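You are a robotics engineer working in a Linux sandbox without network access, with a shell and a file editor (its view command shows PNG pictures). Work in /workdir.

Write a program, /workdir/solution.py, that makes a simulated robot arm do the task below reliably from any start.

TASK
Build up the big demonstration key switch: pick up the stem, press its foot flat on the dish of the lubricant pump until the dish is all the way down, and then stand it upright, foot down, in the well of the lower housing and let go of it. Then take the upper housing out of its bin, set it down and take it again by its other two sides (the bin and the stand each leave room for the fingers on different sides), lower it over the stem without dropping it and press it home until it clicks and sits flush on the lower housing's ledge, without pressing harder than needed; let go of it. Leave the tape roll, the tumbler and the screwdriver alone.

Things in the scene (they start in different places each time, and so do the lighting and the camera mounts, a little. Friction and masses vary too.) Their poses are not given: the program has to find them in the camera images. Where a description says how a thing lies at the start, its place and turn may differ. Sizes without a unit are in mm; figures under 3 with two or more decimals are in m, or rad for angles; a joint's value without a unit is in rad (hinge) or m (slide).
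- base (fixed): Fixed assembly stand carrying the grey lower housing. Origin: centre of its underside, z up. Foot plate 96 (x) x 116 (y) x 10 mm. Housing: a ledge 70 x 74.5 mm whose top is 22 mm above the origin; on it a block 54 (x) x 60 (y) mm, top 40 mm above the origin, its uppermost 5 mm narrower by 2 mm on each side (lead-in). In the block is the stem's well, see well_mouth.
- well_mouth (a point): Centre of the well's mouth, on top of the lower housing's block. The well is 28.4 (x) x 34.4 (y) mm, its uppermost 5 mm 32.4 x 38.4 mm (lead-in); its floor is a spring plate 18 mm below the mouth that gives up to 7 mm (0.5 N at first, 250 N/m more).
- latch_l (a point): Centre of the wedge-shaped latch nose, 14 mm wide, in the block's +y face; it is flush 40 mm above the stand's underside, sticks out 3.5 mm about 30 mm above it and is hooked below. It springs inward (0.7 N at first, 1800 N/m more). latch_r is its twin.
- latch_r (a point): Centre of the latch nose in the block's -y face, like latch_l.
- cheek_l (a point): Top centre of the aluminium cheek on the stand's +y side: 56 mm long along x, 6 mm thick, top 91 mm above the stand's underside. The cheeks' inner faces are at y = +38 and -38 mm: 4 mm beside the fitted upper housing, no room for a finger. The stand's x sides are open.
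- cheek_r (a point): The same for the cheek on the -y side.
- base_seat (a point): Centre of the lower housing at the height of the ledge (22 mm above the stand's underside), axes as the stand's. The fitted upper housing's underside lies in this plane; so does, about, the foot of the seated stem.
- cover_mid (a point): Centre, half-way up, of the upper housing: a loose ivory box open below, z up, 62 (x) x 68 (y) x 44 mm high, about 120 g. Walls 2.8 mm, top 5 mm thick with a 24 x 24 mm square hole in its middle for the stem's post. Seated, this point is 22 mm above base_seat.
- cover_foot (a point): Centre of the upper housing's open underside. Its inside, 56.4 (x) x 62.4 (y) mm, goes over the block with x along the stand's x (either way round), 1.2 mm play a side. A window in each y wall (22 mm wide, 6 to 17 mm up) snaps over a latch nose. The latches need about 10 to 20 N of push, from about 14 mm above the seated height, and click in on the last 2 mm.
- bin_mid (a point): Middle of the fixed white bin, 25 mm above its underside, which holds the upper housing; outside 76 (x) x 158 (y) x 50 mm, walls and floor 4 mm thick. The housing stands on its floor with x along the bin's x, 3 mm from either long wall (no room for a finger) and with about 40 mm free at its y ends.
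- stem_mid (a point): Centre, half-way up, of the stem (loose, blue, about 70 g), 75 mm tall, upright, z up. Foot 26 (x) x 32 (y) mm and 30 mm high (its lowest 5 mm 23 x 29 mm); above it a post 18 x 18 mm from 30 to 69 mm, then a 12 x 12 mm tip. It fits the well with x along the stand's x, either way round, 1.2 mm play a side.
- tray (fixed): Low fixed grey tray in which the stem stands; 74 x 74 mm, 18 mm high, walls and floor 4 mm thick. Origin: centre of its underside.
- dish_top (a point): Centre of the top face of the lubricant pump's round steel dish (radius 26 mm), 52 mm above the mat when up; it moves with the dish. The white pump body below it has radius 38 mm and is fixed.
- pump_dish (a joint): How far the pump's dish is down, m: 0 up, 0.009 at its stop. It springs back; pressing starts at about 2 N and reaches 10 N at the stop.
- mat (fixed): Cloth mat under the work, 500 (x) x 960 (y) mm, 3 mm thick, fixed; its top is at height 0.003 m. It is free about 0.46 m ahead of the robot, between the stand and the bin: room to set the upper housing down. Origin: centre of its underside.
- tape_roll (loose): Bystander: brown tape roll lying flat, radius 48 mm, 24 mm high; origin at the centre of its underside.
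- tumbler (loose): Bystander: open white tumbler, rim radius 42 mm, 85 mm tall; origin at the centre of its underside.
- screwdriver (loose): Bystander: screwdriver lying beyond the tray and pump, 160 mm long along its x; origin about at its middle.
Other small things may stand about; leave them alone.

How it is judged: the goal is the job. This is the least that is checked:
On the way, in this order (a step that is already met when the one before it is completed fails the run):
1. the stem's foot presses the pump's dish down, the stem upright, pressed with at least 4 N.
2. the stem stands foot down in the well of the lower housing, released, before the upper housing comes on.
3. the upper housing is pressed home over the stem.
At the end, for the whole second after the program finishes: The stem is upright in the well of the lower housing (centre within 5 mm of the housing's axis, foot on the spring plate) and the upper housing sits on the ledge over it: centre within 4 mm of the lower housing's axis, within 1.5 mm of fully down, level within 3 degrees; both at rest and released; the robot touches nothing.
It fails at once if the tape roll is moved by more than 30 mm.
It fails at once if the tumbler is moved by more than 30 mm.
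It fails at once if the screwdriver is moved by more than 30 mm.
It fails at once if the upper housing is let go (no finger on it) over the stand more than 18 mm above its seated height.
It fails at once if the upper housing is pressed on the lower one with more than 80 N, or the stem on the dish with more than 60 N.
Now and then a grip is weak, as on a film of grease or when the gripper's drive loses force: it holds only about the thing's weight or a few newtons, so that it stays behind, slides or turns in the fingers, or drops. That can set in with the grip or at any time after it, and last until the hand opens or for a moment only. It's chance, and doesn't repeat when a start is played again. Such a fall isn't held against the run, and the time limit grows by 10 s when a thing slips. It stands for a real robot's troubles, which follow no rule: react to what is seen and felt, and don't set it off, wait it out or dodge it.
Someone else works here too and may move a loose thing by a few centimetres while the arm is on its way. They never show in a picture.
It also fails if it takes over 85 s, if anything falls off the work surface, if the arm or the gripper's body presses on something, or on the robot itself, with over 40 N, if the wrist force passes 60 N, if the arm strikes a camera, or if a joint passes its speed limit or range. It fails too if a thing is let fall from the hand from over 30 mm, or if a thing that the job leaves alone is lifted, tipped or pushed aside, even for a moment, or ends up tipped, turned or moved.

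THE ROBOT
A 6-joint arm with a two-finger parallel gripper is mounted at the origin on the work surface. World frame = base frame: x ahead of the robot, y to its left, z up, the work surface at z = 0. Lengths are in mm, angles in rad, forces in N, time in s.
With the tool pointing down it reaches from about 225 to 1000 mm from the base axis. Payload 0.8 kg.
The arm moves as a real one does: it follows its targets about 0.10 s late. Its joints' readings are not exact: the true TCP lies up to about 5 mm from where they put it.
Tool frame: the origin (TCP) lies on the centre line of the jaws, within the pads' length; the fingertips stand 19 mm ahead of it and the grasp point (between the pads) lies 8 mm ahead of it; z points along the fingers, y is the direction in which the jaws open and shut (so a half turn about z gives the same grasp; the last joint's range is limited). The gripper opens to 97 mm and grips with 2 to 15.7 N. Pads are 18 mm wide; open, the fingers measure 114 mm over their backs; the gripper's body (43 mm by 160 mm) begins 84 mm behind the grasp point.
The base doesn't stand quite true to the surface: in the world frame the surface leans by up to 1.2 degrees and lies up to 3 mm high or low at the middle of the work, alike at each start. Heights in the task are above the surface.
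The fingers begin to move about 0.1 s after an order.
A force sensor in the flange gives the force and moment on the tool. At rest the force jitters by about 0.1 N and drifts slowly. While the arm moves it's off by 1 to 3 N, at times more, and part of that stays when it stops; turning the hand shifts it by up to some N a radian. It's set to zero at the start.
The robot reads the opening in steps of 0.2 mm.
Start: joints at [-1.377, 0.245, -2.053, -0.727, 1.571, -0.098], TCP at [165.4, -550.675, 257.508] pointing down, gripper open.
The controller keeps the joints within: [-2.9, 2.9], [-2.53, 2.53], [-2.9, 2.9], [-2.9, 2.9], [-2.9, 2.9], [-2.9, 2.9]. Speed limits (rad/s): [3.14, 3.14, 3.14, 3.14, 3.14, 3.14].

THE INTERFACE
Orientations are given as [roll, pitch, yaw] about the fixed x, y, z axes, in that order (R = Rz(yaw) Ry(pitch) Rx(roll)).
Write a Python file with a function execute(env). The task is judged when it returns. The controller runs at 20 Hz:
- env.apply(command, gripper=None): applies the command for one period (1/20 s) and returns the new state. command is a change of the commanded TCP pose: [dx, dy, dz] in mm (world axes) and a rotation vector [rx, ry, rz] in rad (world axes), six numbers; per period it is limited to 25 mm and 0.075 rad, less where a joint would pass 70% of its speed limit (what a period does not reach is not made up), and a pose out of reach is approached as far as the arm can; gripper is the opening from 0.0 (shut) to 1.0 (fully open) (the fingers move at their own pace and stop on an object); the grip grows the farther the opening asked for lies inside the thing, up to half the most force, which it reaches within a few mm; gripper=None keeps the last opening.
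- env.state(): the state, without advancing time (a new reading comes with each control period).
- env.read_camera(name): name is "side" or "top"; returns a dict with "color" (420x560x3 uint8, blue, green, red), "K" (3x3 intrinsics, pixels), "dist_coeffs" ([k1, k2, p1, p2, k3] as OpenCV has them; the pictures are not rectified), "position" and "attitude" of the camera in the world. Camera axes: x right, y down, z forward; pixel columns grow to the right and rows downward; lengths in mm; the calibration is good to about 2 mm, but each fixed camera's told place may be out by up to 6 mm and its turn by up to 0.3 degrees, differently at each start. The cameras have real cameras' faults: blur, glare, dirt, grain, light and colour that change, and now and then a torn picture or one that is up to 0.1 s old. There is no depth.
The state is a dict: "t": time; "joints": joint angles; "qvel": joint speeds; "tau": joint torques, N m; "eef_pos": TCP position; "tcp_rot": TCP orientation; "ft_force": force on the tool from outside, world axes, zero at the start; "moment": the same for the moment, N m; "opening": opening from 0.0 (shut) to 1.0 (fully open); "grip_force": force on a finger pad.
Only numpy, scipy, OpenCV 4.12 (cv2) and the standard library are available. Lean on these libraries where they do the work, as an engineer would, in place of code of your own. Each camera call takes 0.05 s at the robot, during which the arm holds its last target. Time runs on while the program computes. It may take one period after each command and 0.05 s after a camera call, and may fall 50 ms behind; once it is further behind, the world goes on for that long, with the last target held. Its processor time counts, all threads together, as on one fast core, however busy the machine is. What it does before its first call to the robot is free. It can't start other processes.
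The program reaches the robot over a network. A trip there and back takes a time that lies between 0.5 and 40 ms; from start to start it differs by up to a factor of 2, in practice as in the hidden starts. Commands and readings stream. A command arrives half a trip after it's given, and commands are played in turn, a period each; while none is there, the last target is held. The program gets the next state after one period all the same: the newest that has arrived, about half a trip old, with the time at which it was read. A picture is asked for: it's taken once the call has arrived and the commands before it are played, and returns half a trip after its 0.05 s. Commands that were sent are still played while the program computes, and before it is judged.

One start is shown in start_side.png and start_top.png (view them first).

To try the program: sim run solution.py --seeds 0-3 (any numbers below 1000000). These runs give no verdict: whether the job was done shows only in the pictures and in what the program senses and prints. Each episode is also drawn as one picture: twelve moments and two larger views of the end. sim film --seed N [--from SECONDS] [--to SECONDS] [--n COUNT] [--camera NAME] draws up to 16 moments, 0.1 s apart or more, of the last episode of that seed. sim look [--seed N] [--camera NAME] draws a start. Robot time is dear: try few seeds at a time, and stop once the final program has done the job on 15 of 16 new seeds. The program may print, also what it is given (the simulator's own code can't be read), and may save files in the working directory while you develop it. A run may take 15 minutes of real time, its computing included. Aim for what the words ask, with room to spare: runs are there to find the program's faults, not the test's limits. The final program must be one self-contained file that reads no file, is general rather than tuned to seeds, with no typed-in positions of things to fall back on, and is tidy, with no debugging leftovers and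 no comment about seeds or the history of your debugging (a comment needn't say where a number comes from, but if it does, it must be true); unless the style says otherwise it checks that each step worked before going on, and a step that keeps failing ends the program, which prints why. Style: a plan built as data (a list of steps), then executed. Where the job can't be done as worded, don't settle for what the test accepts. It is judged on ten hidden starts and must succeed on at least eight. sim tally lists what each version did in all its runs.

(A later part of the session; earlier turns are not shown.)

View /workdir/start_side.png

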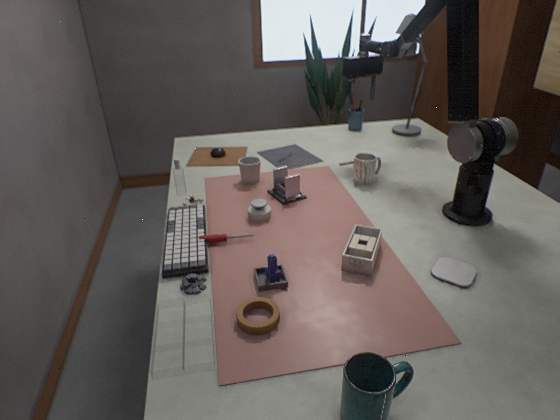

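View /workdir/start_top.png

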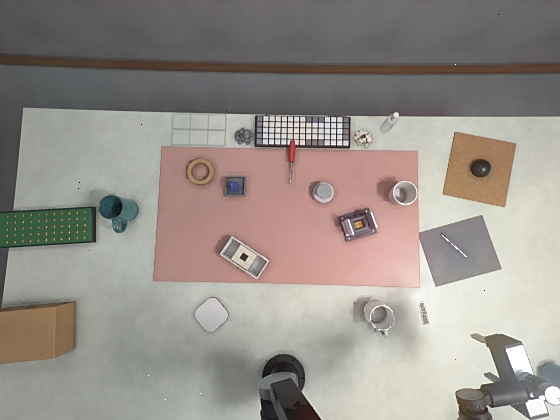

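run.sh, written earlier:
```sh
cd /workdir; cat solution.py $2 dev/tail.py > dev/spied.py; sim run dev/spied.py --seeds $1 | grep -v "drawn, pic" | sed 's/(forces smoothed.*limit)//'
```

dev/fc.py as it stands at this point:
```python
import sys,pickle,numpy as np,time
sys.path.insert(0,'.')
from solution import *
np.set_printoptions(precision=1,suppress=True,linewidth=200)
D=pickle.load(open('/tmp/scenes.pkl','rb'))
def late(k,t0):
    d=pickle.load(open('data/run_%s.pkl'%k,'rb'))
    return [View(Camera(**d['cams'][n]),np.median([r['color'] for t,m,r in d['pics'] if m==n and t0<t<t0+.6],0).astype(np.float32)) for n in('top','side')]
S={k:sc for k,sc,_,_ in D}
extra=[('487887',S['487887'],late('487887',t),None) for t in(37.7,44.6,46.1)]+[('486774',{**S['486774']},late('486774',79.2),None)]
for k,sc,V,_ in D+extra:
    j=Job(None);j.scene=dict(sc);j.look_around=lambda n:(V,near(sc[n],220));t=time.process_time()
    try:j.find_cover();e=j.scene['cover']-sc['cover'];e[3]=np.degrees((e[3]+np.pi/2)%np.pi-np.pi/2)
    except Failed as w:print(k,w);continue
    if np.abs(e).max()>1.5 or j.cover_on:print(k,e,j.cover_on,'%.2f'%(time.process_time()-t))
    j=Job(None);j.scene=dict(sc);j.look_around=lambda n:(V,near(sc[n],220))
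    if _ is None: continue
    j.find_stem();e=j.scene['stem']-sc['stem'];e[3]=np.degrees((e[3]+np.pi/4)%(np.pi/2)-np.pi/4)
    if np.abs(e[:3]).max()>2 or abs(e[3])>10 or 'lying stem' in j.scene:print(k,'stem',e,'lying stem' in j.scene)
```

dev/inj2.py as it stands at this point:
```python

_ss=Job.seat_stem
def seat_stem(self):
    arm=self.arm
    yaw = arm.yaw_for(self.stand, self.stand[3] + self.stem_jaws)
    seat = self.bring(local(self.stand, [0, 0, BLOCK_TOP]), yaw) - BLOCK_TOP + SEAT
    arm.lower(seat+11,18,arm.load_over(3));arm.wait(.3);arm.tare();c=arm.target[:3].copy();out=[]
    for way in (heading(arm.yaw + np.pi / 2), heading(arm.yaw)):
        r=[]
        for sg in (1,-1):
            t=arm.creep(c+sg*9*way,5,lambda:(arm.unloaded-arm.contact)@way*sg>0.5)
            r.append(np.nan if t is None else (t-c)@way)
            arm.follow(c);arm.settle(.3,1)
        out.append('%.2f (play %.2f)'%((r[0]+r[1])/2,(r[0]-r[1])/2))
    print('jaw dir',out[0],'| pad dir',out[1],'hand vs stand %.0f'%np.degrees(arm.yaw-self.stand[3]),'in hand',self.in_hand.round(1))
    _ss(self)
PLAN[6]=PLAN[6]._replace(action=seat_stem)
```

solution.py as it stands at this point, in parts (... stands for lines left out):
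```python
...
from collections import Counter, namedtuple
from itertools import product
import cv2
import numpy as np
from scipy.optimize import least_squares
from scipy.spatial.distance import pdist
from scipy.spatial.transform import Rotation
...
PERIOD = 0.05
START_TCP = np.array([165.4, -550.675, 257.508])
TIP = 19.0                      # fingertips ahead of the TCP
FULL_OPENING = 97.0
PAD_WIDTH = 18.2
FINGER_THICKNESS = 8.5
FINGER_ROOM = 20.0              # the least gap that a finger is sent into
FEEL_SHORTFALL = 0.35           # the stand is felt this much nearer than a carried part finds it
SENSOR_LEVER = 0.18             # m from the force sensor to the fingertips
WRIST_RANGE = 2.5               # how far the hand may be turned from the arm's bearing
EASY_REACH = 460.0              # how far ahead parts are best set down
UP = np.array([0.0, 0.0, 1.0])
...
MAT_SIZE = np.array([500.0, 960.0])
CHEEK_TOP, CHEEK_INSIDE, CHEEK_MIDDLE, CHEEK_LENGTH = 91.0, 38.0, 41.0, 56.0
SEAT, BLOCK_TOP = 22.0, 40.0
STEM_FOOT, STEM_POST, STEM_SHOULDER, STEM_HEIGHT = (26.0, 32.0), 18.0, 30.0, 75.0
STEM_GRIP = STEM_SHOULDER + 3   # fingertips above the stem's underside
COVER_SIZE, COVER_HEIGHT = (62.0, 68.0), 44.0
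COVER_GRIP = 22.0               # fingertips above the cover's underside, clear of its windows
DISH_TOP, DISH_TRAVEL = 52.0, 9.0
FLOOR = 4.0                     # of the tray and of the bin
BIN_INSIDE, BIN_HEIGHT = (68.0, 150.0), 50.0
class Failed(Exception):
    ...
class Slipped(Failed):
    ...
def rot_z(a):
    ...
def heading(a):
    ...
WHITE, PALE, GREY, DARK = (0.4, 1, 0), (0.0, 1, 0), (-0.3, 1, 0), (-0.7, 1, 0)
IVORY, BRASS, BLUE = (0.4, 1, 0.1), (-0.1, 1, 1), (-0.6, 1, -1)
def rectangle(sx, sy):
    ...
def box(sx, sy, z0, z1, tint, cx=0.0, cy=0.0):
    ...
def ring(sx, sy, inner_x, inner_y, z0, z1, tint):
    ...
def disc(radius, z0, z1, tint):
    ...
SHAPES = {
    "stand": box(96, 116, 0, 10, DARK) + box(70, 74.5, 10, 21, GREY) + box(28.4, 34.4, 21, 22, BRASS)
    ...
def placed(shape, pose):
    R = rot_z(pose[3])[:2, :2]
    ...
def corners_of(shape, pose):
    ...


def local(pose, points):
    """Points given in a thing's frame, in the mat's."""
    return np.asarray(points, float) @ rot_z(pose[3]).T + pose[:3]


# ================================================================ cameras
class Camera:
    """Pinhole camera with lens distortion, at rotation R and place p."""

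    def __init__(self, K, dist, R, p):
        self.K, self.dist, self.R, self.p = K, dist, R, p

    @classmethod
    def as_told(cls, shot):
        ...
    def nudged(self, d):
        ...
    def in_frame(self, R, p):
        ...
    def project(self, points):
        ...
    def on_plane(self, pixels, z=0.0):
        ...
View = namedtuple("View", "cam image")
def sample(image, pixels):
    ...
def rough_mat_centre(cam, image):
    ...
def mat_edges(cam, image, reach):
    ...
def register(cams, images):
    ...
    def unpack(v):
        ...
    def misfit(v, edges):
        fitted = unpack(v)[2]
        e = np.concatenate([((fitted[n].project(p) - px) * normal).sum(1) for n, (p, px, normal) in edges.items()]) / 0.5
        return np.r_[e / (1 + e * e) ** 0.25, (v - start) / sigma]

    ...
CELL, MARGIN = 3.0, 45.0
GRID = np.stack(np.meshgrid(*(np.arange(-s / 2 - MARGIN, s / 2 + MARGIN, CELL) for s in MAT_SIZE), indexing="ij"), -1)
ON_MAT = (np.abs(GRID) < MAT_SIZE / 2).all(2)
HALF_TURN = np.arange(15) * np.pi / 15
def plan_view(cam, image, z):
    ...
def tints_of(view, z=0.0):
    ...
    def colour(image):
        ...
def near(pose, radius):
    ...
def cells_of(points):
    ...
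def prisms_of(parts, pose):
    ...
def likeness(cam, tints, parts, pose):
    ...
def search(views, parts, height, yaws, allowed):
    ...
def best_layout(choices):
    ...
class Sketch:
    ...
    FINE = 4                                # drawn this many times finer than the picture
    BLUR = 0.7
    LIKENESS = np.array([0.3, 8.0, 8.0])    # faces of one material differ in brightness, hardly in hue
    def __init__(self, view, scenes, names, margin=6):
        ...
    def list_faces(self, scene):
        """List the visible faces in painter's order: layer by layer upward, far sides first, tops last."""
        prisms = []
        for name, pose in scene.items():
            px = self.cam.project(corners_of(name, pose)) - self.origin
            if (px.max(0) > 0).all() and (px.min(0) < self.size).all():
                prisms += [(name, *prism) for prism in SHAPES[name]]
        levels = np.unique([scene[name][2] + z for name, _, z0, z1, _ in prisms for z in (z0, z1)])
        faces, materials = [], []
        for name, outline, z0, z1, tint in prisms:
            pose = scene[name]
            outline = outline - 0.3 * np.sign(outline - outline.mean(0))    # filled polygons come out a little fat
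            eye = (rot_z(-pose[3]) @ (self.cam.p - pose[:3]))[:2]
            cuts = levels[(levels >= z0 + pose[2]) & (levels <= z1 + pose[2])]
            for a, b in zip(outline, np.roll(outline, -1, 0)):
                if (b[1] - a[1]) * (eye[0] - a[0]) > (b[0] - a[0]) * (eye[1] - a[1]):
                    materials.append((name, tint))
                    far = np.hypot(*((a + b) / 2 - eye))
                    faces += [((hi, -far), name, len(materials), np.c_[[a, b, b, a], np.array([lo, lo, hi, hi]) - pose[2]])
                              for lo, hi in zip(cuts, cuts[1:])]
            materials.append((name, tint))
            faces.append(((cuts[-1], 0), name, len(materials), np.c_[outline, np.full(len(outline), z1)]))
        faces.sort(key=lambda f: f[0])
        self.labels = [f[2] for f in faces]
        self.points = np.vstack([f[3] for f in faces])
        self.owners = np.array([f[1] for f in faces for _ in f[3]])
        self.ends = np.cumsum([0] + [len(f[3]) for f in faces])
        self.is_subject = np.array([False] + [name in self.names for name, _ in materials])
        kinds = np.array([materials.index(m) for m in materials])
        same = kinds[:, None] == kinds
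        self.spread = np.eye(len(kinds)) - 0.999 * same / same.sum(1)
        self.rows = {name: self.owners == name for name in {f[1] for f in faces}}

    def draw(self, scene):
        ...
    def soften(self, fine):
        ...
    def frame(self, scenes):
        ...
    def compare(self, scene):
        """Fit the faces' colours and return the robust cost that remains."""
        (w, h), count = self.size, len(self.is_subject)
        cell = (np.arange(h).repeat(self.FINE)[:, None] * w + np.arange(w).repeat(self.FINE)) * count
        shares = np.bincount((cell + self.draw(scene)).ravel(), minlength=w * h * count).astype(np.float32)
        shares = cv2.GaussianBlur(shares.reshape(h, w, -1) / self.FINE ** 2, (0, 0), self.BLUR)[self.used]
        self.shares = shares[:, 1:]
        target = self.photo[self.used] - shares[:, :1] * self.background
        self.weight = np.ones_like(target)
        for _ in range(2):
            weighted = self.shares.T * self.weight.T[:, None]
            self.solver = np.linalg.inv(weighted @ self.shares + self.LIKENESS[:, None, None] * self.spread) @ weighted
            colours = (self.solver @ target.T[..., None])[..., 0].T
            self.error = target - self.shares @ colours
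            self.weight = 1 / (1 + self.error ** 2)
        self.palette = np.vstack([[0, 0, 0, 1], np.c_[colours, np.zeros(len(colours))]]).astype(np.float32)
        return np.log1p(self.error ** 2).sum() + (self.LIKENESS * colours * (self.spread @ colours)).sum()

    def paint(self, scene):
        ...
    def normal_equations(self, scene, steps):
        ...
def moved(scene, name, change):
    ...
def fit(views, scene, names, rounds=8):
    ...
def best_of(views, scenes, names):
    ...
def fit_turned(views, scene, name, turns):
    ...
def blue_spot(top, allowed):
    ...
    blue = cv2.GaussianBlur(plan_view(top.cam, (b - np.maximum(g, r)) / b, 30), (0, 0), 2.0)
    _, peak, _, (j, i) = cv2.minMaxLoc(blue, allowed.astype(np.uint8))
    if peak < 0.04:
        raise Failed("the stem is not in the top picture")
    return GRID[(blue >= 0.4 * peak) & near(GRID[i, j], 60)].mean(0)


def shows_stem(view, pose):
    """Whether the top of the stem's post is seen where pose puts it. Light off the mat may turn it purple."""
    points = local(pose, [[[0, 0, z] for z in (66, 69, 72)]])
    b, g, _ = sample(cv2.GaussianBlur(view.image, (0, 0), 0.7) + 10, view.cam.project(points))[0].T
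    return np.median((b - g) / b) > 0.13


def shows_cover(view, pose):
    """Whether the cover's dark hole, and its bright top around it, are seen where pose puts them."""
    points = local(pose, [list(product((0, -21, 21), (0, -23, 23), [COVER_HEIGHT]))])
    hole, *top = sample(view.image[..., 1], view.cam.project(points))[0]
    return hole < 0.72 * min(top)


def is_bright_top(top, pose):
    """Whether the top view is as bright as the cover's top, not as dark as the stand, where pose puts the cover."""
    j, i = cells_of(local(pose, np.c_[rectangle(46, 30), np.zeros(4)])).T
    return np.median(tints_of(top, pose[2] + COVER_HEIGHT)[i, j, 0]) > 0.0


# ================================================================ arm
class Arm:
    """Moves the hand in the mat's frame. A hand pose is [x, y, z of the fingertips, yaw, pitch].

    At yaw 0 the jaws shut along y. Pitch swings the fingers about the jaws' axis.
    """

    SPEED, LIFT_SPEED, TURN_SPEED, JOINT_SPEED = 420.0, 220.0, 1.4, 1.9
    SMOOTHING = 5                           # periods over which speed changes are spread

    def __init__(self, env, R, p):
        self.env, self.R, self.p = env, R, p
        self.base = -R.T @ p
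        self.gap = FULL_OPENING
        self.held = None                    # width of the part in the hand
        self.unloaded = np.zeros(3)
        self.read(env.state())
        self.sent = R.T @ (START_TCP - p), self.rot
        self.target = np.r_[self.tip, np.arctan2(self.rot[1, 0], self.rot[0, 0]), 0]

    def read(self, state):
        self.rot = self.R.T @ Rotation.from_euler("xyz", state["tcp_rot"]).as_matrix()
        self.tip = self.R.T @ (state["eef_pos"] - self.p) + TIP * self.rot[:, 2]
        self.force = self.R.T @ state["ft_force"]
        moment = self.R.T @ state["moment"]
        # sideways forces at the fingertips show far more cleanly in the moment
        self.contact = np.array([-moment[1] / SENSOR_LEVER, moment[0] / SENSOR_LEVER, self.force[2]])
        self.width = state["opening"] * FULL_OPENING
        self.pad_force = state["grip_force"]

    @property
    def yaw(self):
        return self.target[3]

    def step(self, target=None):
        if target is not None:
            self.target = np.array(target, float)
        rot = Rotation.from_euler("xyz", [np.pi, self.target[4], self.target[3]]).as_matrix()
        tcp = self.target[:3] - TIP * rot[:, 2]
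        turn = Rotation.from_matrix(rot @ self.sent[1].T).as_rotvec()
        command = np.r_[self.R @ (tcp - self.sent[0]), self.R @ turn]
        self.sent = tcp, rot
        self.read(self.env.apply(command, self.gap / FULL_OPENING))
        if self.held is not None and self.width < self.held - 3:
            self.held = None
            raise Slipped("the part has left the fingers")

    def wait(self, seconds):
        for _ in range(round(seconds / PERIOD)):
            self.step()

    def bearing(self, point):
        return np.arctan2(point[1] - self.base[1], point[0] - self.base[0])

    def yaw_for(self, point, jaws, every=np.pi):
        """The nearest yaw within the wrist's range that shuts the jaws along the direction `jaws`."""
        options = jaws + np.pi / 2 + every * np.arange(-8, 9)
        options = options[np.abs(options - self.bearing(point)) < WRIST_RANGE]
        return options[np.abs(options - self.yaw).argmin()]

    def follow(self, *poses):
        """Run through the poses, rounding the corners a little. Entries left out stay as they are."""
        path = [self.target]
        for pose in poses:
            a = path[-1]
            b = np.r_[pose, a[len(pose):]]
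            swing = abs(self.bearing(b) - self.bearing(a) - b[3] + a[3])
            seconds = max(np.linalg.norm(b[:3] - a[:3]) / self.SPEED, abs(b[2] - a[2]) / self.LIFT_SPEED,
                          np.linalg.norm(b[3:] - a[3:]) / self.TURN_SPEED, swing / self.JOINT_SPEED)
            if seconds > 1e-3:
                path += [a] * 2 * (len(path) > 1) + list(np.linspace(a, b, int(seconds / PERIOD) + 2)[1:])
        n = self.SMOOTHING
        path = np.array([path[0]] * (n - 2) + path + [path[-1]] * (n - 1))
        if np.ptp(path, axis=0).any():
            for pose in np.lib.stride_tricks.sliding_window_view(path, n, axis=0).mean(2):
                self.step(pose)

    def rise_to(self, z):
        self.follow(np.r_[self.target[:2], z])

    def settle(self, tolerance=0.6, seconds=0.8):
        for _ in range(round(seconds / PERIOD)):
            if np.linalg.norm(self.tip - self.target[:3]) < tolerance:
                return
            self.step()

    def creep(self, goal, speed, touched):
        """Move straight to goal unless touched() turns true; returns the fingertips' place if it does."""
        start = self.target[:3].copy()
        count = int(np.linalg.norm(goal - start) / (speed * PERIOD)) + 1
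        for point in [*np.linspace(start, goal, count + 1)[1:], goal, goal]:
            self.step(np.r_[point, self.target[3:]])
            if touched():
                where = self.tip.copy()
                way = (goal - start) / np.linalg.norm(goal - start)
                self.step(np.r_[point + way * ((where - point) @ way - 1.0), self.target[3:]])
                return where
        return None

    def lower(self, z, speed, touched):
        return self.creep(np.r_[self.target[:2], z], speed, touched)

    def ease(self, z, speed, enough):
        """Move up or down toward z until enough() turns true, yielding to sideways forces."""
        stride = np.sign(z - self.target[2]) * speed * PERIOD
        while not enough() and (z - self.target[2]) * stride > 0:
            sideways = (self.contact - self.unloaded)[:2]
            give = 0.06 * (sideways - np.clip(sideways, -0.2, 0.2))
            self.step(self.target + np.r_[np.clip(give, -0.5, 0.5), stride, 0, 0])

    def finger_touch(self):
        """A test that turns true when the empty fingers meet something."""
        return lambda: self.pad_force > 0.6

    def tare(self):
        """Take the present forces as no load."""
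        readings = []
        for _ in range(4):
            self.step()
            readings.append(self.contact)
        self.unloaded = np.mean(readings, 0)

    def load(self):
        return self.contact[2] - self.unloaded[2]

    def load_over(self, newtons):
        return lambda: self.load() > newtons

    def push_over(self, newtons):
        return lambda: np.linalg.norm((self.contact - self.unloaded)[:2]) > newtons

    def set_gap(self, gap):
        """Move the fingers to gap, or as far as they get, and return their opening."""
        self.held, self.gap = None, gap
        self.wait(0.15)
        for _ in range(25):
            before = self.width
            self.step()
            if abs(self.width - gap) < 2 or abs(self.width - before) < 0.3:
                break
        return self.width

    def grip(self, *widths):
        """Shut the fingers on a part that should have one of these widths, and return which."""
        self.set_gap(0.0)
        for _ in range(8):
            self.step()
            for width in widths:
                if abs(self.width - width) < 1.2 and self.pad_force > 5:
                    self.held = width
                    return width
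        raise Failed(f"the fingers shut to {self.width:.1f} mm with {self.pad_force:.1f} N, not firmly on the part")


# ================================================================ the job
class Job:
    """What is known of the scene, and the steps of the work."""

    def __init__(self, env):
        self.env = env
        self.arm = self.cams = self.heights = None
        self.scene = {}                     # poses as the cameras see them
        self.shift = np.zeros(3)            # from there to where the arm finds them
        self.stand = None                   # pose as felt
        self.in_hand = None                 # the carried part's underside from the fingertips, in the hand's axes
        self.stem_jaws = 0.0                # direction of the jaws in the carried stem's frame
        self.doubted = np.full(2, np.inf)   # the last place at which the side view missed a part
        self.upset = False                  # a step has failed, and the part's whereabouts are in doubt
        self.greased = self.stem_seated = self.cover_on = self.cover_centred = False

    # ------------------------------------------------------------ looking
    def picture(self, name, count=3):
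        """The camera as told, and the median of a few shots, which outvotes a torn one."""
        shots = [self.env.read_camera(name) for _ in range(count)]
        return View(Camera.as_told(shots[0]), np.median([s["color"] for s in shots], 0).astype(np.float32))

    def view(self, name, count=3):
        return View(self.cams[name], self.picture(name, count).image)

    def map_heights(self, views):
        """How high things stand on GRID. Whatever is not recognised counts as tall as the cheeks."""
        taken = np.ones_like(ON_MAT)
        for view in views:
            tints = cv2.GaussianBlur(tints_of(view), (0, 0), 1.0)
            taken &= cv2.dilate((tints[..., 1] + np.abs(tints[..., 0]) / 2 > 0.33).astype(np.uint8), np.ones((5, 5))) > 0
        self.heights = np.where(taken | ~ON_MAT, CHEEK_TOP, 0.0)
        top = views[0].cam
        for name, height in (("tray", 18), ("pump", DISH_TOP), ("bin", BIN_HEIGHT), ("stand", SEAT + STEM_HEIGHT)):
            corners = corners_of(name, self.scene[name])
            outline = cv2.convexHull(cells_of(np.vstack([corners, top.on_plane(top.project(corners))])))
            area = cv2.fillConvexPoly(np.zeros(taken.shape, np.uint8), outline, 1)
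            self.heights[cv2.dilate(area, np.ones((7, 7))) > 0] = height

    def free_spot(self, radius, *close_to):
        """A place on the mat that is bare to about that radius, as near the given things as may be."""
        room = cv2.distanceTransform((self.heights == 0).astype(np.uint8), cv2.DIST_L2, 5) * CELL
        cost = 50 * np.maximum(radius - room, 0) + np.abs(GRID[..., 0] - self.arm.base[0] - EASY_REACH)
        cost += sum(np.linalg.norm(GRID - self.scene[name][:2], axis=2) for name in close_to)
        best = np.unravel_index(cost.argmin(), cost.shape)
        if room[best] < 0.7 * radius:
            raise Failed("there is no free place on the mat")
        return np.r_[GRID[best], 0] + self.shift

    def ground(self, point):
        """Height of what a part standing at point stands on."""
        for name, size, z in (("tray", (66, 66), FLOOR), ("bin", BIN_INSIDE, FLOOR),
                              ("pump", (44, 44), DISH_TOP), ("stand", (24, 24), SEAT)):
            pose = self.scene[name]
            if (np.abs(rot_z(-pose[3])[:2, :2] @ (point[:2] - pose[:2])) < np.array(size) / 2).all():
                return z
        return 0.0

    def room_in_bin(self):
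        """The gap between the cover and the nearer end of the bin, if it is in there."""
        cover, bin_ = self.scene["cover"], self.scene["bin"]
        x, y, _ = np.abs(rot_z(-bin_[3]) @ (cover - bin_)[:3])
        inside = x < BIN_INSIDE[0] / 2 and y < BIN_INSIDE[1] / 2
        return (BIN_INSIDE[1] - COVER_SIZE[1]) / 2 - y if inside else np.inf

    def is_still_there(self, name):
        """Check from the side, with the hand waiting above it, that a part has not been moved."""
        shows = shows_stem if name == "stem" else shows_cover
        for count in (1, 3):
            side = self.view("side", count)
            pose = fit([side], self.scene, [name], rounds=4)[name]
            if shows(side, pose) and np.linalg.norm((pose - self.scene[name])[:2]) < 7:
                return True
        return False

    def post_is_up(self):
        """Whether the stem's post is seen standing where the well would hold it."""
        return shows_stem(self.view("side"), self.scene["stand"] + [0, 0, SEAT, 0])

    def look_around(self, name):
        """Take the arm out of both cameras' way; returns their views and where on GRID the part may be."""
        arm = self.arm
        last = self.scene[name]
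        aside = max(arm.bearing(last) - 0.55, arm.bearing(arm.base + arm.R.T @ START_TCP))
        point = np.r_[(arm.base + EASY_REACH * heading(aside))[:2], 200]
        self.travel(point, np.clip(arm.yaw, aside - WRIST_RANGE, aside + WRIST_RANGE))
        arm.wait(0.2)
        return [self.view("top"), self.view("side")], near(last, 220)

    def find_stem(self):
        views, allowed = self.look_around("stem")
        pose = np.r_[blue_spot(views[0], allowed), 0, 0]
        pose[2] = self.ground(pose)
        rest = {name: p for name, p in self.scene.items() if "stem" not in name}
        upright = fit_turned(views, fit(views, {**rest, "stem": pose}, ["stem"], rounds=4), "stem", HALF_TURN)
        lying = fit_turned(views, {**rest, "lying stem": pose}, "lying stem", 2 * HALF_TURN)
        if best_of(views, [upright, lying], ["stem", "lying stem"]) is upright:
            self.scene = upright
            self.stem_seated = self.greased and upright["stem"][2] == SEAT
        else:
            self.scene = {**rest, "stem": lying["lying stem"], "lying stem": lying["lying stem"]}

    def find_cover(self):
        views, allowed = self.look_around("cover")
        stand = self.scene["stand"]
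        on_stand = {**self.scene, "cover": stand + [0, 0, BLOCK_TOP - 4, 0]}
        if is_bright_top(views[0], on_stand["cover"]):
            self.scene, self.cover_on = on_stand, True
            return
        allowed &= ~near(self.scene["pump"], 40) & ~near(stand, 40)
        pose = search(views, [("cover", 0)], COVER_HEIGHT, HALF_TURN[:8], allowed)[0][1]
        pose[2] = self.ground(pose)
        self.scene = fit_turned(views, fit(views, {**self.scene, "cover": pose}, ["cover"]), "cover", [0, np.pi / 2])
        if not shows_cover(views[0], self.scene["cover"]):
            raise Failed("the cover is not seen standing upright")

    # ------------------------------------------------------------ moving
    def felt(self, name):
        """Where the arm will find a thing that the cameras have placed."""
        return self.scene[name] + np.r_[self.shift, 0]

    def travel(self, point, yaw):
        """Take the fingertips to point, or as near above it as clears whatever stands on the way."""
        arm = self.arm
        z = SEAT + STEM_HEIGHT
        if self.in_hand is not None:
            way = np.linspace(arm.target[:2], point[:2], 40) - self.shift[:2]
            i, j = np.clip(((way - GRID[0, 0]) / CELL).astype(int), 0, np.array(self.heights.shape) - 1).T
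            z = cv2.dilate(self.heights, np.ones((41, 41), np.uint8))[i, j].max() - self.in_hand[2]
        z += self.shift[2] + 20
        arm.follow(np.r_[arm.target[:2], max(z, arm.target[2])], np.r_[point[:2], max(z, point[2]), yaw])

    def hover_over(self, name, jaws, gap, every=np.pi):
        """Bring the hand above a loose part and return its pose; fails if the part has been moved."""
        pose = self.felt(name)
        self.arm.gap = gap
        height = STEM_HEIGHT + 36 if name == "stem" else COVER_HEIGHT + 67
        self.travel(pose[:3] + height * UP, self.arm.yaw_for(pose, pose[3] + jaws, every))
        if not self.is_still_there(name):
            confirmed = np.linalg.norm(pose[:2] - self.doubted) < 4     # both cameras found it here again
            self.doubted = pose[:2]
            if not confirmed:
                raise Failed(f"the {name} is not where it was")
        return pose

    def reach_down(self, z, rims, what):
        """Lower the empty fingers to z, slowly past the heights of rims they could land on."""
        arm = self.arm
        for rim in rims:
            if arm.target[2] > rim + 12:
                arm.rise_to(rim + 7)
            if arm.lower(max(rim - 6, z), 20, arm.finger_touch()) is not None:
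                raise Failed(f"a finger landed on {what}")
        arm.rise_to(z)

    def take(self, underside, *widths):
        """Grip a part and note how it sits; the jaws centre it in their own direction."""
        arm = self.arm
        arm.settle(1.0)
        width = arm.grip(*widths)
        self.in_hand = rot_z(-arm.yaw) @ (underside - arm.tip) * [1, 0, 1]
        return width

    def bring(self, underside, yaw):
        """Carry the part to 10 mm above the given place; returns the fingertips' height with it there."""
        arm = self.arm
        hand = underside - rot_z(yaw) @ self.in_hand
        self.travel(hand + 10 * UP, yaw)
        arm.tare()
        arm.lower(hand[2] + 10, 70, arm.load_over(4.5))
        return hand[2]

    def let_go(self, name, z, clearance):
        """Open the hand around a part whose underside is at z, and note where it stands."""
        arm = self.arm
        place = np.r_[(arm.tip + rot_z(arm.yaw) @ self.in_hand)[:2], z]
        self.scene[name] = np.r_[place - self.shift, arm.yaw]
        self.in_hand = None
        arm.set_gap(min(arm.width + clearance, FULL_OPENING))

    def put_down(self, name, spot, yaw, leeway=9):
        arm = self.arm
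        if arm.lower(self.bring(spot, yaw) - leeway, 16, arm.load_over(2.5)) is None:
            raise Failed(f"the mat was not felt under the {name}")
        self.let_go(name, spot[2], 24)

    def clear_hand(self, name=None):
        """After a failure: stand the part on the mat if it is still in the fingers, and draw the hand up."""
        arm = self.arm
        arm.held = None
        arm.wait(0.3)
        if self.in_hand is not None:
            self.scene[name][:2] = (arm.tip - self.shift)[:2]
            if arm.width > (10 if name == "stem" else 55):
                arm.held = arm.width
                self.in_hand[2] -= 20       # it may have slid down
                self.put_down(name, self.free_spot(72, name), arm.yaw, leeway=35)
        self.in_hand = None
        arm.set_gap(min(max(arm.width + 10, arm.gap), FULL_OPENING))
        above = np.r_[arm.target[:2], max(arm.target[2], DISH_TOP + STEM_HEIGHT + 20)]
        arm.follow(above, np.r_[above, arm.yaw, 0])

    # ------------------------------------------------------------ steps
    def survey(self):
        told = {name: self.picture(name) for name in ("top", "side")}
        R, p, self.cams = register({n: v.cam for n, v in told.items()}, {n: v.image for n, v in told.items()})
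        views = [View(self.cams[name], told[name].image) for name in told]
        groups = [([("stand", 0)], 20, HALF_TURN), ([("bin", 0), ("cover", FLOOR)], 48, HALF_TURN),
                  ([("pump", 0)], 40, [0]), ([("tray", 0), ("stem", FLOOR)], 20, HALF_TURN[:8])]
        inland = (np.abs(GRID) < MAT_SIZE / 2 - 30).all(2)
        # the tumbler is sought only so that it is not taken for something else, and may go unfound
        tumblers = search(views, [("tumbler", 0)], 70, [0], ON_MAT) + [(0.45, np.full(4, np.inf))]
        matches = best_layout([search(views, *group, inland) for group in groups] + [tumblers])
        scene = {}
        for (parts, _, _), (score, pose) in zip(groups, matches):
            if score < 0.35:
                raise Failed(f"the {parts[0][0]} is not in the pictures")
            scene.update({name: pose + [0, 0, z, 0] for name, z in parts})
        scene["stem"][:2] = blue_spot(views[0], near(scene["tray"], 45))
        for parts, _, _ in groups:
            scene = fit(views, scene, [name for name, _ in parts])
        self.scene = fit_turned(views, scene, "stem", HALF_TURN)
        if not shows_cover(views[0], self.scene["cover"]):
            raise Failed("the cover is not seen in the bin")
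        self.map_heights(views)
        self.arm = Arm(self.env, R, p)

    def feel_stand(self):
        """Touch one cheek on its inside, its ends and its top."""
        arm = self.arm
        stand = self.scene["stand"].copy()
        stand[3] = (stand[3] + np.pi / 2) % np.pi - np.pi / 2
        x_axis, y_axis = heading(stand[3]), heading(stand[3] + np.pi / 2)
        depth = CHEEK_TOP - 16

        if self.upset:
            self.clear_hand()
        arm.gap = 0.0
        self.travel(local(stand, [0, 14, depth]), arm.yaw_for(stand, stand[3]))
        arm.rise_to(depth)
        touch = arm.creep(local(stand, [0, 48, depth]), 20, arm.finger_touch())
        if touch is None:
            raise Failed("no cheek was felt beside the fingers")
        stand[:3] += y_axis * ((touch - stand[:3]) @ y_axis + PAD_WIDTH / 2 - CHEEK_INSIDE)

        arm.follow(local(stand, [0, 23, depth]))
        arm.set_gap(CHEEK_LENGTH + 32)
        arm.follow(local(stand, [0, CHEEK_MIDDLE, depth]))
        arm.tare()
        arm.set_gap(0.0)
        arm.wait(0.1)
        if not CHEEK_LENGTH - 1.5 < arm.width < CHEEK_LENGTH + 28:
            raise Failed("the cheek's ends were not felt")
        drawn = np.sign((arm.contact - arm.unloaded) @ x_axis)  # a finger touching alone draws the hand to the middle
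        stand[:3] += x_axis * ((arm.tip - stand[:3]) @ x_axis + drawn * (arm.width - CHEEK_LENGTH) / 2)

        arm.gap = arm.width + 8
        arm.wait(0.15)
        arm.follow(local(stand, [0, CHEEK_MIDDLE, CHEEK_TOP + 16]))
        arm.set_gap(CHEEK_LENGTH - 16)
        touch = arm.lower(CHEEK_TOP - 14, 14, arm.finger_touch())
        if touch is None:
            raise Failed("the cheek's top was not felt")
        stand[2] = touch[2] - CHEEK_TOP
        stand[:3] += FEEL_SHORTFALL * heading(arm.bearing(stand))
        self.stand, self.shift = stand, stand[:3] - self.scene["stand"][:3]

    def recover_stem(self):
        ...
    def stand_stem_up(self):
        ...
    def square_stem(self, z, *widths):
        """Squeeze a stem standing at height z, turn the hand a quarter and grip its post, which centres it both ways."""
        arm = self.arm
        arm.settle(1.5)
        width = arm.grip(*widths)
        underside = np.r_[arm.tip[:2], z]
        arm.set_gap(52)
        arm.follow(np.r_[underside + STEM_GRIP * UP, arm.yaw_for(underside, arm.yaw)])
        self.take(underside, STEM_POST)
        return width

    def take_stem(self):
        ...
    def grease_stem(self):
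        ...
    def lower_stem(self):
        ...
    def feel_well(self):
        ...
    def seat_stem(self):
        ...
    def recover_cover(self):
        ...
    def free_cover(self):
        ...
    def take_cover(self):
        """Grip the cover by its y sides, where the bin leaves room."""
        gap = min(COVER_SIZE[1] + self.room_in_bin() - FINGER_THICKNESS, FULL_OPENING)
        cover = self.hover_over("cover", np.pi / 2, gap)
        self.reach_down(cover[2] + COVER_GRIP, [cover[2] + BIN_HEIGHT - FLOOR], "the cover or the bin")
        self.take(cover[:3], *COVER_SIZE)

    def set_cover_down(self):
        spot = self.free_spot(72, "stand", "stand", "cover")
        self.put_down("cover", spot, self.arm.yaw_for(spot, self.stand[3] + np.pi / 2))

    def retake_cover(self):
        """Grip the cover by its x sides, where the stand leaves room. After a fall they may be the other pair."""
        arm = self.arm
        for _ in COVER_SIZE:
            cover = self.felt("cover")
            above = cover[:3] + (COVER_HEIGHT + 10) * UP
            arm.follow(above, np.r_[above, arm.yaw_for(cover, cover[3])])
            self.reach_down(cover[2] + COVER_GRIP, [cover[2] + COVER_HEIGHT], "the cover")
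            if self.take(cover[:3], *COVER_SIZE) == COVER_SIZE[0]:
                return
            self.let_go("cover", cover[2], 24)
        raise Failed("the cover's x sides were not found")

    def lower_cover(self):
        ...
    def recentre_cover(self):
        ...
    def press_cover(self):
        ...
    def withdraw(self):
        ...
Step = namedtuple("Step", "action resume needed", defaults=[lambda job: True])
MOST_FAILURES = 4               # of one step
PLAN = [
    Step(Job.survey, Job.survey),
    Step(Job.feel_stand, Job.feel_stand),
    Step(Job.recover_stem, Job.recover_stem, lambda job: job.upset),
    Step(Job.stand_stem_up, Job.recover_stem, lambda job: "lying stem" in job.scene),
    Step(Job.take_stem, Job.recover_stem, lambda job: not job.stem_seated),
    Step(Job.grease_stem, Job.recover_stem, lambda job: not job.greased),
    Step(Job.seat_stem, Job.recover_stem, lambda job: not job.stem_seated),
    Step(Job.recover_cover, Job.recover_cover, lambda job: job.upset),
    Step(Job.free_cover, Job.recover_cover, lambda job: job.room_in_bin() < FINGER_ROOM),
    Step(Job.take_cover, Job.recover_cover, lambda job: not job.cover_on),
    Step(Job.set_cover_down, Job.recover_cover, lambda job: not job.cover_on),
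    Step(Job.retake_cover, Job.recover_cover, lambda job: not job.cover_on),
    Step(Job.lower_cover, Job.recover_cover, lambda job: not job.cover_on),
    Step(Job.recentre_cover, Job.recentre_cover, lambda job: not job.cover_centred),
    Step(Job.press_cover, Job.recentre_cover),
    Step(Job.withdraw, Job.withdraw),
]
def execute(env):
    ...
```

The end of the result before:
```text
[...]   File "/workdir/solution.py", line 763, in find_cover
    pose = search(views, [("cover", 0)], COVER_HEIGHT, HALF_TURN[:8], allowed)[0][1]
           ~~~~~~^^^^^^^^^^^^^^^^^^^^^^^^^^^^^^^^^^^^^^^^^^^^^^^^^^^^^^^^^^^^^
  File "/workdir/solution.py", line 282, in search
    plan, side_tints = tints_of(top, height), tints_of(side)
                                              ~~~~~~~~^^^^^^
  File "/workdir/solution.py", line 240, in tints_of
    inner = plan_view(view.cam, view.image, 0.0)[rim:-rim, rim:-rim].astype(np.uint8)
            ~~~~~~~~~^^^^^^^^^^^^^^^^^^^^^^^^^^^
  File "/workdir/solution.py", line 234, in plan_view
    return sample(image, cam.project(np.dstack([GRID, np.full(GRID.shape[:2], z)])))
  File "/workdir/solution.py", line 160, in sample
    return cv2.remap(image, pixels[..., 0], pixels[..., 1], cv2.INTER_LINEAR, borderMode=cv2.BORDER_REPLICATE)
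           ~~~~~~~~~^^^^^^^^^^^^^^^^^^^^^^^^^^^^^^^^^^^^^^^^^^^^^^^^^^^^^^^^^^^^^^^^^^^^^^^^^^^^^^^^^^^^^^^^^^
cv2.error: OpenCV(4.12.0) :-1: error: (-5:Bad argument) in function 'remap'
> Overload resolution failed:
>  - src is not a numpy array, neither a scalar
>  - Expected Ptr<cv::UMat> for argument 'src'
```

```bash
cd /workdir && python3 - <<'E'
s=open('solution.py').read()
def rep(a,b,n=1):
    global s
    assert s.count(a)==n,(a,s.count(a))
    s=s.replace(a,b)
rep('''def shows_stem(view''','''def hole_spot(top, allowed):
    """Where the top view is darkest against a bright ring around it, as the cover's hole is."""
    green = cv2.GaussianBlur(plan_view(top.cam, top.image[..., 1], COVER_HEIGHT), (0, 0), 1.5)
    around = cv2.circle(np.zeros((17, 17), np.uint8), (8, 8), round(24 / CELL), 1)
    _, _, _, (j, i) = cv2.minMaxLoc(cv2.erode(green, around) - green, allowed.astype(np.uint8))
    return GRID[i, j]


def shows_stem(view''')
rep('''        allowed &= ~near(self.scene["pump"], 40) & ~near(stand, 40)
        pose = search(views, [("cover", 0)], COVER_HEIGHT, HALF_TURN[:8], allowed)[0][1]
        pose[2] = self.ground(pose)
        self.scene = fit_turned(views, fit(views, {**self.scene, "cover": pose}, ["cover"]), "cover", [0, np.pi / 2])
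''','''        spot = hole_spot(views[0], allowed)
        scene = {**self.scene, "cover": np.r_[spot, self.ground(spot), self.scene["bin"][3]]}
        self.scene = fit_turned(views, scene, "cover", [0] if self.room_in_bin(spot) < np.inf else HALF_TURN)
''')
rep('''        stand = self.scene["stand"]
        on_stand = {**self.scene, "cover": stand + [0, 0, BLOCK_TOP - 4, 0]}
''','''        on_stand = {**self.scene, "cover": self.scene["stand"] + [0, 0, BLOCK_TOP - 4, 0]}
''')
rep('''    def room_in_bin(self):
        """The gap between the cover and the nearer end of the bin, if it is in there."""
        cover, bin_ = self.scene["cover"], self.scene["bin"]
        x, y, _ = np.abs(rot_z(-bin_[3]) @ (cover - bin_)[:3])
        inside = x < BIN_INSIDE[0] / 2 and y < BIN_INSIDE[1] / 2
        return (BIN_INSIDE[1] - COVER_SIZE[1]) / 2 - y if inside else np.inf
''','''    def room_in_bin(self):
        """The gap between the cover and the nearer end of the bin, if it is in there."""
        cover, bin_ = self.scene["cover"], self.scene["bin"]
        if not is_over(cover, bin_, BIN_INSIDE):
            return np.inf
        return (BIN_INSIDE[1] - COVER_SIZE[1]) / 2 - np.linalg.norm((cover - bin_)[:2])
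''')
rep('''        scene = {**self.scene, "cover": np.r_[spot, self.ground(spot), self.scene["bin"][3]]}
        self.scene = fit_turned(views, scene, "cover", [0] if self.room_in_bin(spot) < np.inf else HALF_TURN)
''','''        bin_ = self.scene["bin"]
        scene = {**self.scene, "cover": np.r_[spot, self.ground(spot), bin_[3]]}
        self.scene = fit_turned(views, scene, "cover", [0] if is_over(spot, bin_, BIN_INSIDE) else HALF_TURN)
''')
rep('''            pose = self.scene[name]
            if (np.abs(rot_z(-pose[3])[:2, :2] @ (point[:2] - pose[:2])) < np.array(size) / 2).all():
''','''            if is_over(point, self.scene[name], size):
''')
rep('''

# ================================================================ cameras''','''

def is_over(point, pose, size):
    """Whether point lies over a rectangle of that size at pose."""
    return (np.abs(rot_z(-pose[3])[:2, :2] @ (point[:2] - pose[:2])) < np.array(size) / 2).all()


# ================================================================ cameras''')
rep("arm.gap = arm.width + 8","arm.gap = arm.width + 16")
open('solution.py','w').write(s)
E
python3 -c "
import pickle;d=pickle.load(open('/workdir/data/run_486774.pkl','rb'));print([(round(t,1),n) for t,n,r in d['pics'] if n=='top'])"; sed -i "s/late('486774',79.2)/late('486774',79.0)/; s/t0+.6/t0+.9/" dev/fc.py; OPENBLAS_NUM_THREADS=1 python3 dev/fc.py
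```

```text
[(0.1, 'top'), (0.1, 'top'), (0.2, 'top'), (21.4, 'top'), (21.4, 'top'), (21.5, 'top'), (56.4, 'top'), (56.5, 'top'), (56.5, 'top'), (79.7, 'top'), (79.8, 'top'), (79.8, 'top')]
492222 the cover is not seen standing upright
487887 [-14.  -30.9   0.    0.1] False 0.09
487887 [-2.7 -4.5  0.   0.7] False 0.11
487887 [-2.7 -4.4  0.   0.6] False 0.11
486774 [ -35.4 -165.7   -4.    35.5] False 0.39
```

```bash
cd /workdir && cat > dev/q.py <<'E'
import sys,pickle,numpy as np
sys.path.insert(0,'.')
from solution import *
D={k:(sc,V) for k,sc,V,_ in pickle.load(open('/tmp/scenes.pkl','rb'))}
sc,V=D['492222'];print(sc['cover'],hole_spot(V[0],near(sc['cover'],220)))
im=np.clip(plan_view(V[0].cam,V[0].image,44),0,255).astype(np.uint8)
cv2.circle(im,tuple(map(int,cells_of(hole_spot(V[0],near(sc['cover'],220))[None])[0])),8,(0,255,0))
cv2.imwrite('/tmp/a.png',cv2.resize(im,None,fx=3,fy=3))
print([round(float(np.median(tints_of(V[0],80)[tuple(cells_of(local(sc['stand'],np.c_[rectangle(46,30),np.zeros(4)])).T[::-1])][:,0])),2) for sc,V in D.values()])
E
python3 dev/q.py
```

View /tmp/a.png

```text
[-132.6644526  -360.68733529    4.            2.83032777] [-295. -468.]
[-0.45, -0.33, -0.42, -0.41, -0.61, -0.31, -0.3, -0.22, -0.34, -0.24, -0.17, -0.2, -0.25, -0.37, -0.63, -0.5, -0.35, -0.37, -0.48, -0.74, -0.06, -0.45, -0.56, -0.43, -0.58, -0.35, -0.28, -0.68, -0.27, -0.71, -0.24, -0.19, -0.24, -0.67, -0.4, -0.22, -0.3, -0.56, -0.12, -0.37, -0.28, -0.31, -0.35, -0.14, -0.6, -0.26, -0.29, -0.42, -0.46, -0.5, -0.46, -0.39, -0.31, -0.26, -0.21, -0.17, -0.3, -0.49, -0.25, -0.51, -0.34, -0.21, -0.23]
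```

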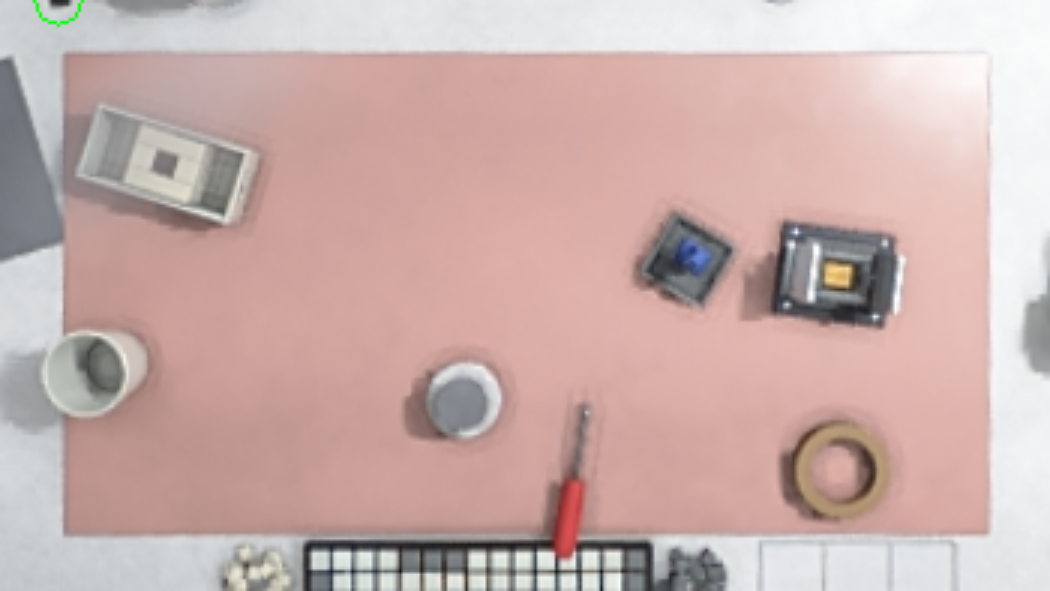

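```bash
cd /workdir && python3 - <<'E'
s=open('solution.py').read()
def rep(a,b,n=1):
    global s
    assert s.count(a)==n,(a,s.count(a))
    s=s.replace(a,b)
rep("near(last, 220)","near(last, 220) & ON_MAT")
rep('if not shows_cover(views[0], self.scene["cover"]):','if not any(shows_cover(view, self.scene["cover"]) for view in views):',2)
rep('''        if is_bright_top(views[0], on_stand["cover"]):''','''        if is_over(self.scene["cover"], self.scene["stand"], (180, 180)) and is_bright_top(views[0], on_stand["cover"]):''')
open('solution.py','w').write(s)
E
sed -i 's/near(sc\[n\],220))/near(sc[n],220)\&ON_MAT)/' dev/fc.py; OPENBLAS_NUM_THREADS=1 python3 dev/fc.py
cat > dev/injM.py <<'E'

def lower_stem(self,_l=Job.lower_stem):
    arm=self.arm
    if not hasattr(self,'m'):
        self.m=1;yaw = arm.yaw_for(self.stand, self.stand[3] + self.stem_jaws)
        seat = self.bring(local(self.stand, [0, 0, BLOCK_TOP]), yaw) - BLOCK_TOP + SEAT
        arm.lower(seat+8.5+1.5,18,arm.load_over(3));arm.wait(.2);b=self.in_hand.copy();self.feel_well()
        print('measured error, stand frame',(rot_z(arm.yaw-self.stand[3])@(b-self.in_hand)).round(2),'hand vs stand %.0f'%np.degrees(arm.yaw-self.stand[3]));self.in_hand=b
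    return _l(self)
Job.lower_stem=lower_stem
E
sh dev/run.sh 19 dev/injB.py; sh dev/run.sh 21 dev/injM.py
```

```text
487887 [-14.  -30.9   0.    0.1] False 0.05
487887 [-2.7 -4.5  0.   0.7] False 0.06
487887 [-2.7 -4.4  0.   0.6] False 0.06
486774 [ -35.4 -165.7   -4.    35.5] False 0.24
seed 19: ran (70.63 s, 1.48 s of it while the program computed)
  peaks : {'wrist_N': 18.78, 'joint_speed': 0.48}
  printed:
    29.6 inject shove_cover
    depth 6.9629457680735385
    35.2 injected
    35.8 s: take cover failed: the cover is not where it was
    61.4 inject leave_on
    61.8 s: press cover failed: injected
    69.3 s: the switch is assembled
    log 487887 shift [-4.4 -2.8  4.5]
1 run
seed 21: ran (66.83 s, 1.75 s of it while the program computed)
  peaks : {'wrist_N': 17.55, 'joint_speed': 0.63}
  printed:
    measured error, stand frame [0.03 0.82 0.  ] hand vs stand -90
    65.5 s: the switch is assembled
    log 486047 shift [ 4.3 -1.   3.9]
1 run
```

```bash
cd /workdir && ls -t pics | head -3; python3 -m pyflakes solution.py 2>/dev/null; awk 'length>120{print FILENAME":"NR": "length}' solution.py; for w in $(grep -oE "^[A-Z_, ]+ =" solution.py | tr -d ',=' ); do c=$(grep -cw $w solution.py); [ $c -lt 2 ] && echo unused $w; done; for w in $(grep -oE "def [a-z_]+" solution.py | cut -c5-); do c=$(grep -cw $w solution.py); [ $c -lt 2 ] && echo unused $w; done; cp pics/$(ls -t pics | grep _19 | head -1) /tmp/a.png
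```

View /tmp/a.png

```text
film_83_21.png
film_82_19.png
film_81_22.png
solution.py:217: 121
solution.py:357: 123
solution.py:696: 121
solution.py:964: 121
unused execute
```

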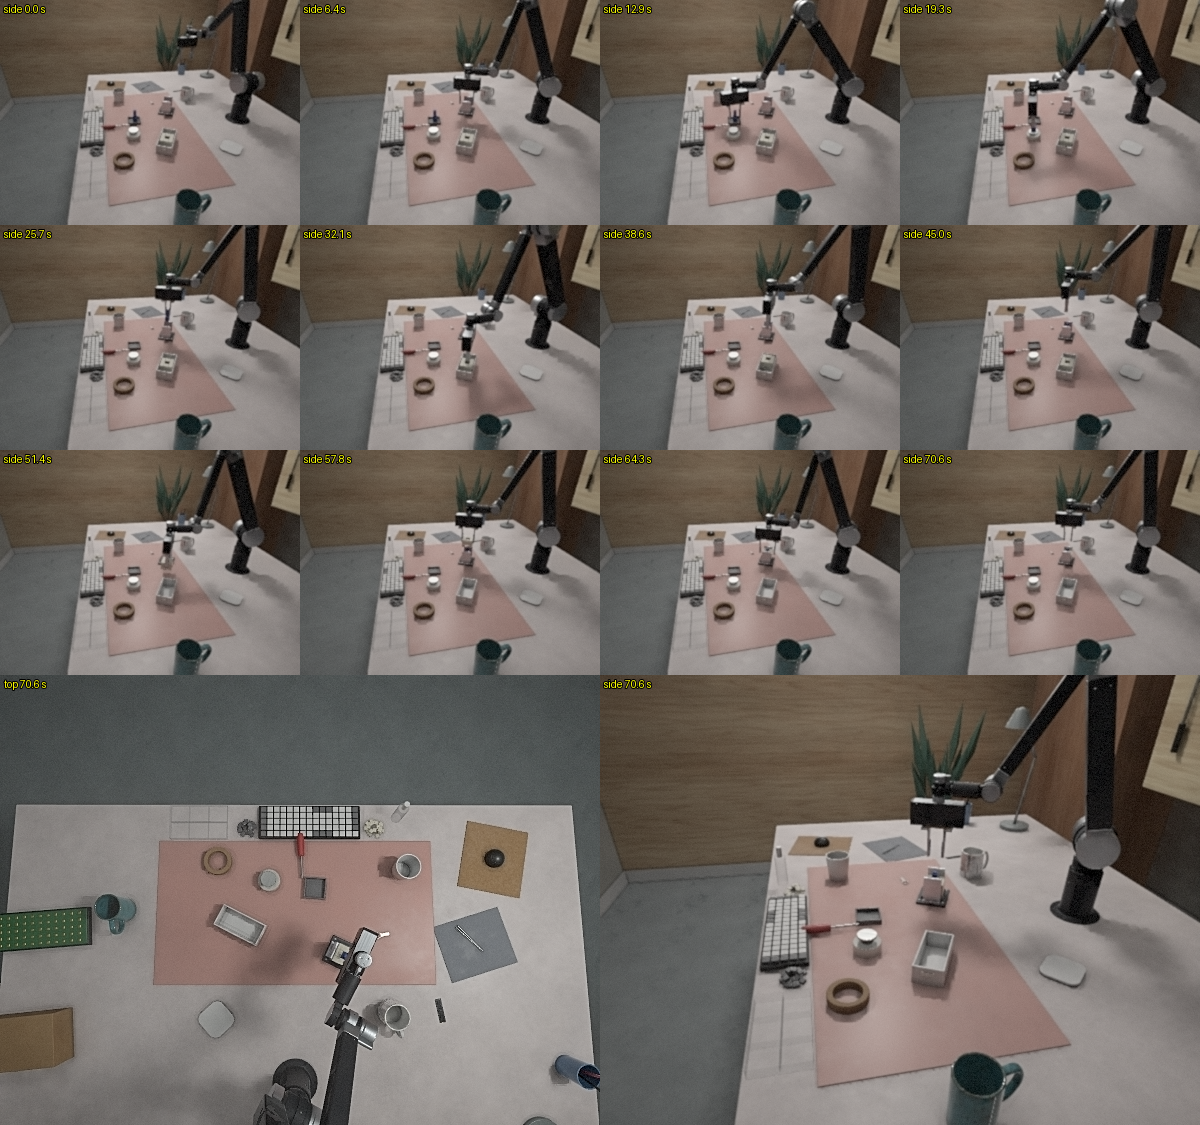

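```bash
cd /workdir && python3 - <<'E'
s=open('solution.py').read()
def rep(a,b,n=1):
    global s
    assert s.count(a)==n,(a,s.count(a))
    s=s.replace(a,b)
rep('''        e = np.concatenate([((fitted[n].project(p) - px) * normal).sum(1) for n, (p, px, normal) in edges.items()]) / 0.5
''','''        e = 2 * np.concatenate([((fitted[n].project(p) - px) * out).sum(1) for n, (p, px, out) in edges.items()])
''')
rep('''                    faces += [((hi, -far), name, len(materials), np.c_[[a, b, b, a], np.array([lo, lo, hi, hi]) - pose[2]])
                              for lo, hi in zip(cuts, cuts[1:])]
''','''                    for lo, hi in zip(cuts, cuts[1:]):
                        corners = np.c_[[a, b, b, a], np.array([lo, lo, hi, hi]) - pose[2]]
                        faces.append(((hi, -far), name, len(materials), corners))
''')
rep('''            taken &= cv2.dilate((tints[..., 1] + np.abs(tints[..., 0]) / 2 > 0.33).astype(np.uint8), np.ones((5, 5))) > 0
''','''            not_mat = tints[..., 1] + np.abs(tints[..., 0]) / 2 > 0.33
            taken &= cv2.dilate(not_mat.astype(np.uint8), np.ones((5, 5))) > 0
''')
rep("for _ in COVER_SIZE:","for _ in range(2):")
rep('"""Squeeze a stem standing at height z, turn the hand a quarter and grip its post, which centres it both ways."""','"""Centre a stem standing at height z both ways: squeeze it, turn the hand a quarter and grip its post."""')
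rep('''pose[3])[:2, :2] @ (point[:2] - pose[:2]))''','''pose[3])[:2, :2] @ (point[:2] - pose[:2]))''')
rep('''def is_bright_top(top, pose):
    """Whether the top view is as bright as the cover's top, not as dark as the stand, where pose puts the cover."""''','''def is_bright_top(top, pose):
    """Whether the top view, where pose puts the cover, is bright like the cover and not dark like the stand."""''')
rep('''    def find_stem(self):
''','''    def find_stem(self):
        """Look for the stem near where it last was, standing or lying."""
''')
rep('''    def find_cover(self):
''','''    def find_cover(self):
        """Look for the cover near where it last was, over the stem or standing elsewhere."""
''')
rep('''    def survey(self):
''','''    def survey(self):
        """Find the mat, and on it the stand, the bin, the pump, the tray and both parts."""
''')
rep('''    def set_cover_down(self):
''','''    def set_cover_down(self):
        """Stand the cover on bare mat between the bin and the stand, nearer the stand."""
''')
open('solution.py','w').write(s)
E
awk 'length>120{print FILENAME":"NR": "length}' solution.py; grep -niE "seed|debug|todo|open\(" solution.py; sim run solution.py --seeds 200-203
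```

```text
seed 200: ran (52.13 s, 1.52 s of it while the program computed)
  peaks (forces smoothed over 0.04 s; joint_speed as a share of its limit): {'wrist_N': 17.74, 'joint_speed': 0.44}
  printed:
    50.8 s: the switch is assembled
seed 201: ran (63.58 s, 1.97 s of it while the program computed)
  peaks (forces smoothed over 0.04 s; joint_speed as a share of its limit): {'wrist_N': 18.95, 'joint_speed': 0.44}
  printed:
    24.9 s: seat stem failed: the part has left the fingers
    62.3 s: the switch is assembled
seed 202: ran (61.12 s, 1.3 s of it while the program computed)
  peaks (forces smoothed over 0.04 s; joint_speed as a share of its limit): {'wrist_N': 18.59, 'joint_speed': 0.61}
  printed:
    35.8 s: set cover down failed: the part has left the fingers
    59.8 s: the switch is assembled
seed 203: ran (54.04 s, 1.81 s of it while the program computed)
  peaks (forces smoothed over 0.04 s; joint_speed as a share of its limit): {'wrist_N': 17.41, 'joint_speed': 0.44}
  printed:
    52.7 s: the switch is assembled
seed 200 drawn, picture: /workdir/pics/film_87_200.png
seed 201 drawn, picture: /workdir/pics/film_87_201.png
seed 202 drawn, picture: /workdir/pics/film_87_202.png
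seed 203 drawn, picture: /workdir/pics/film_87_203.png
4 run
```

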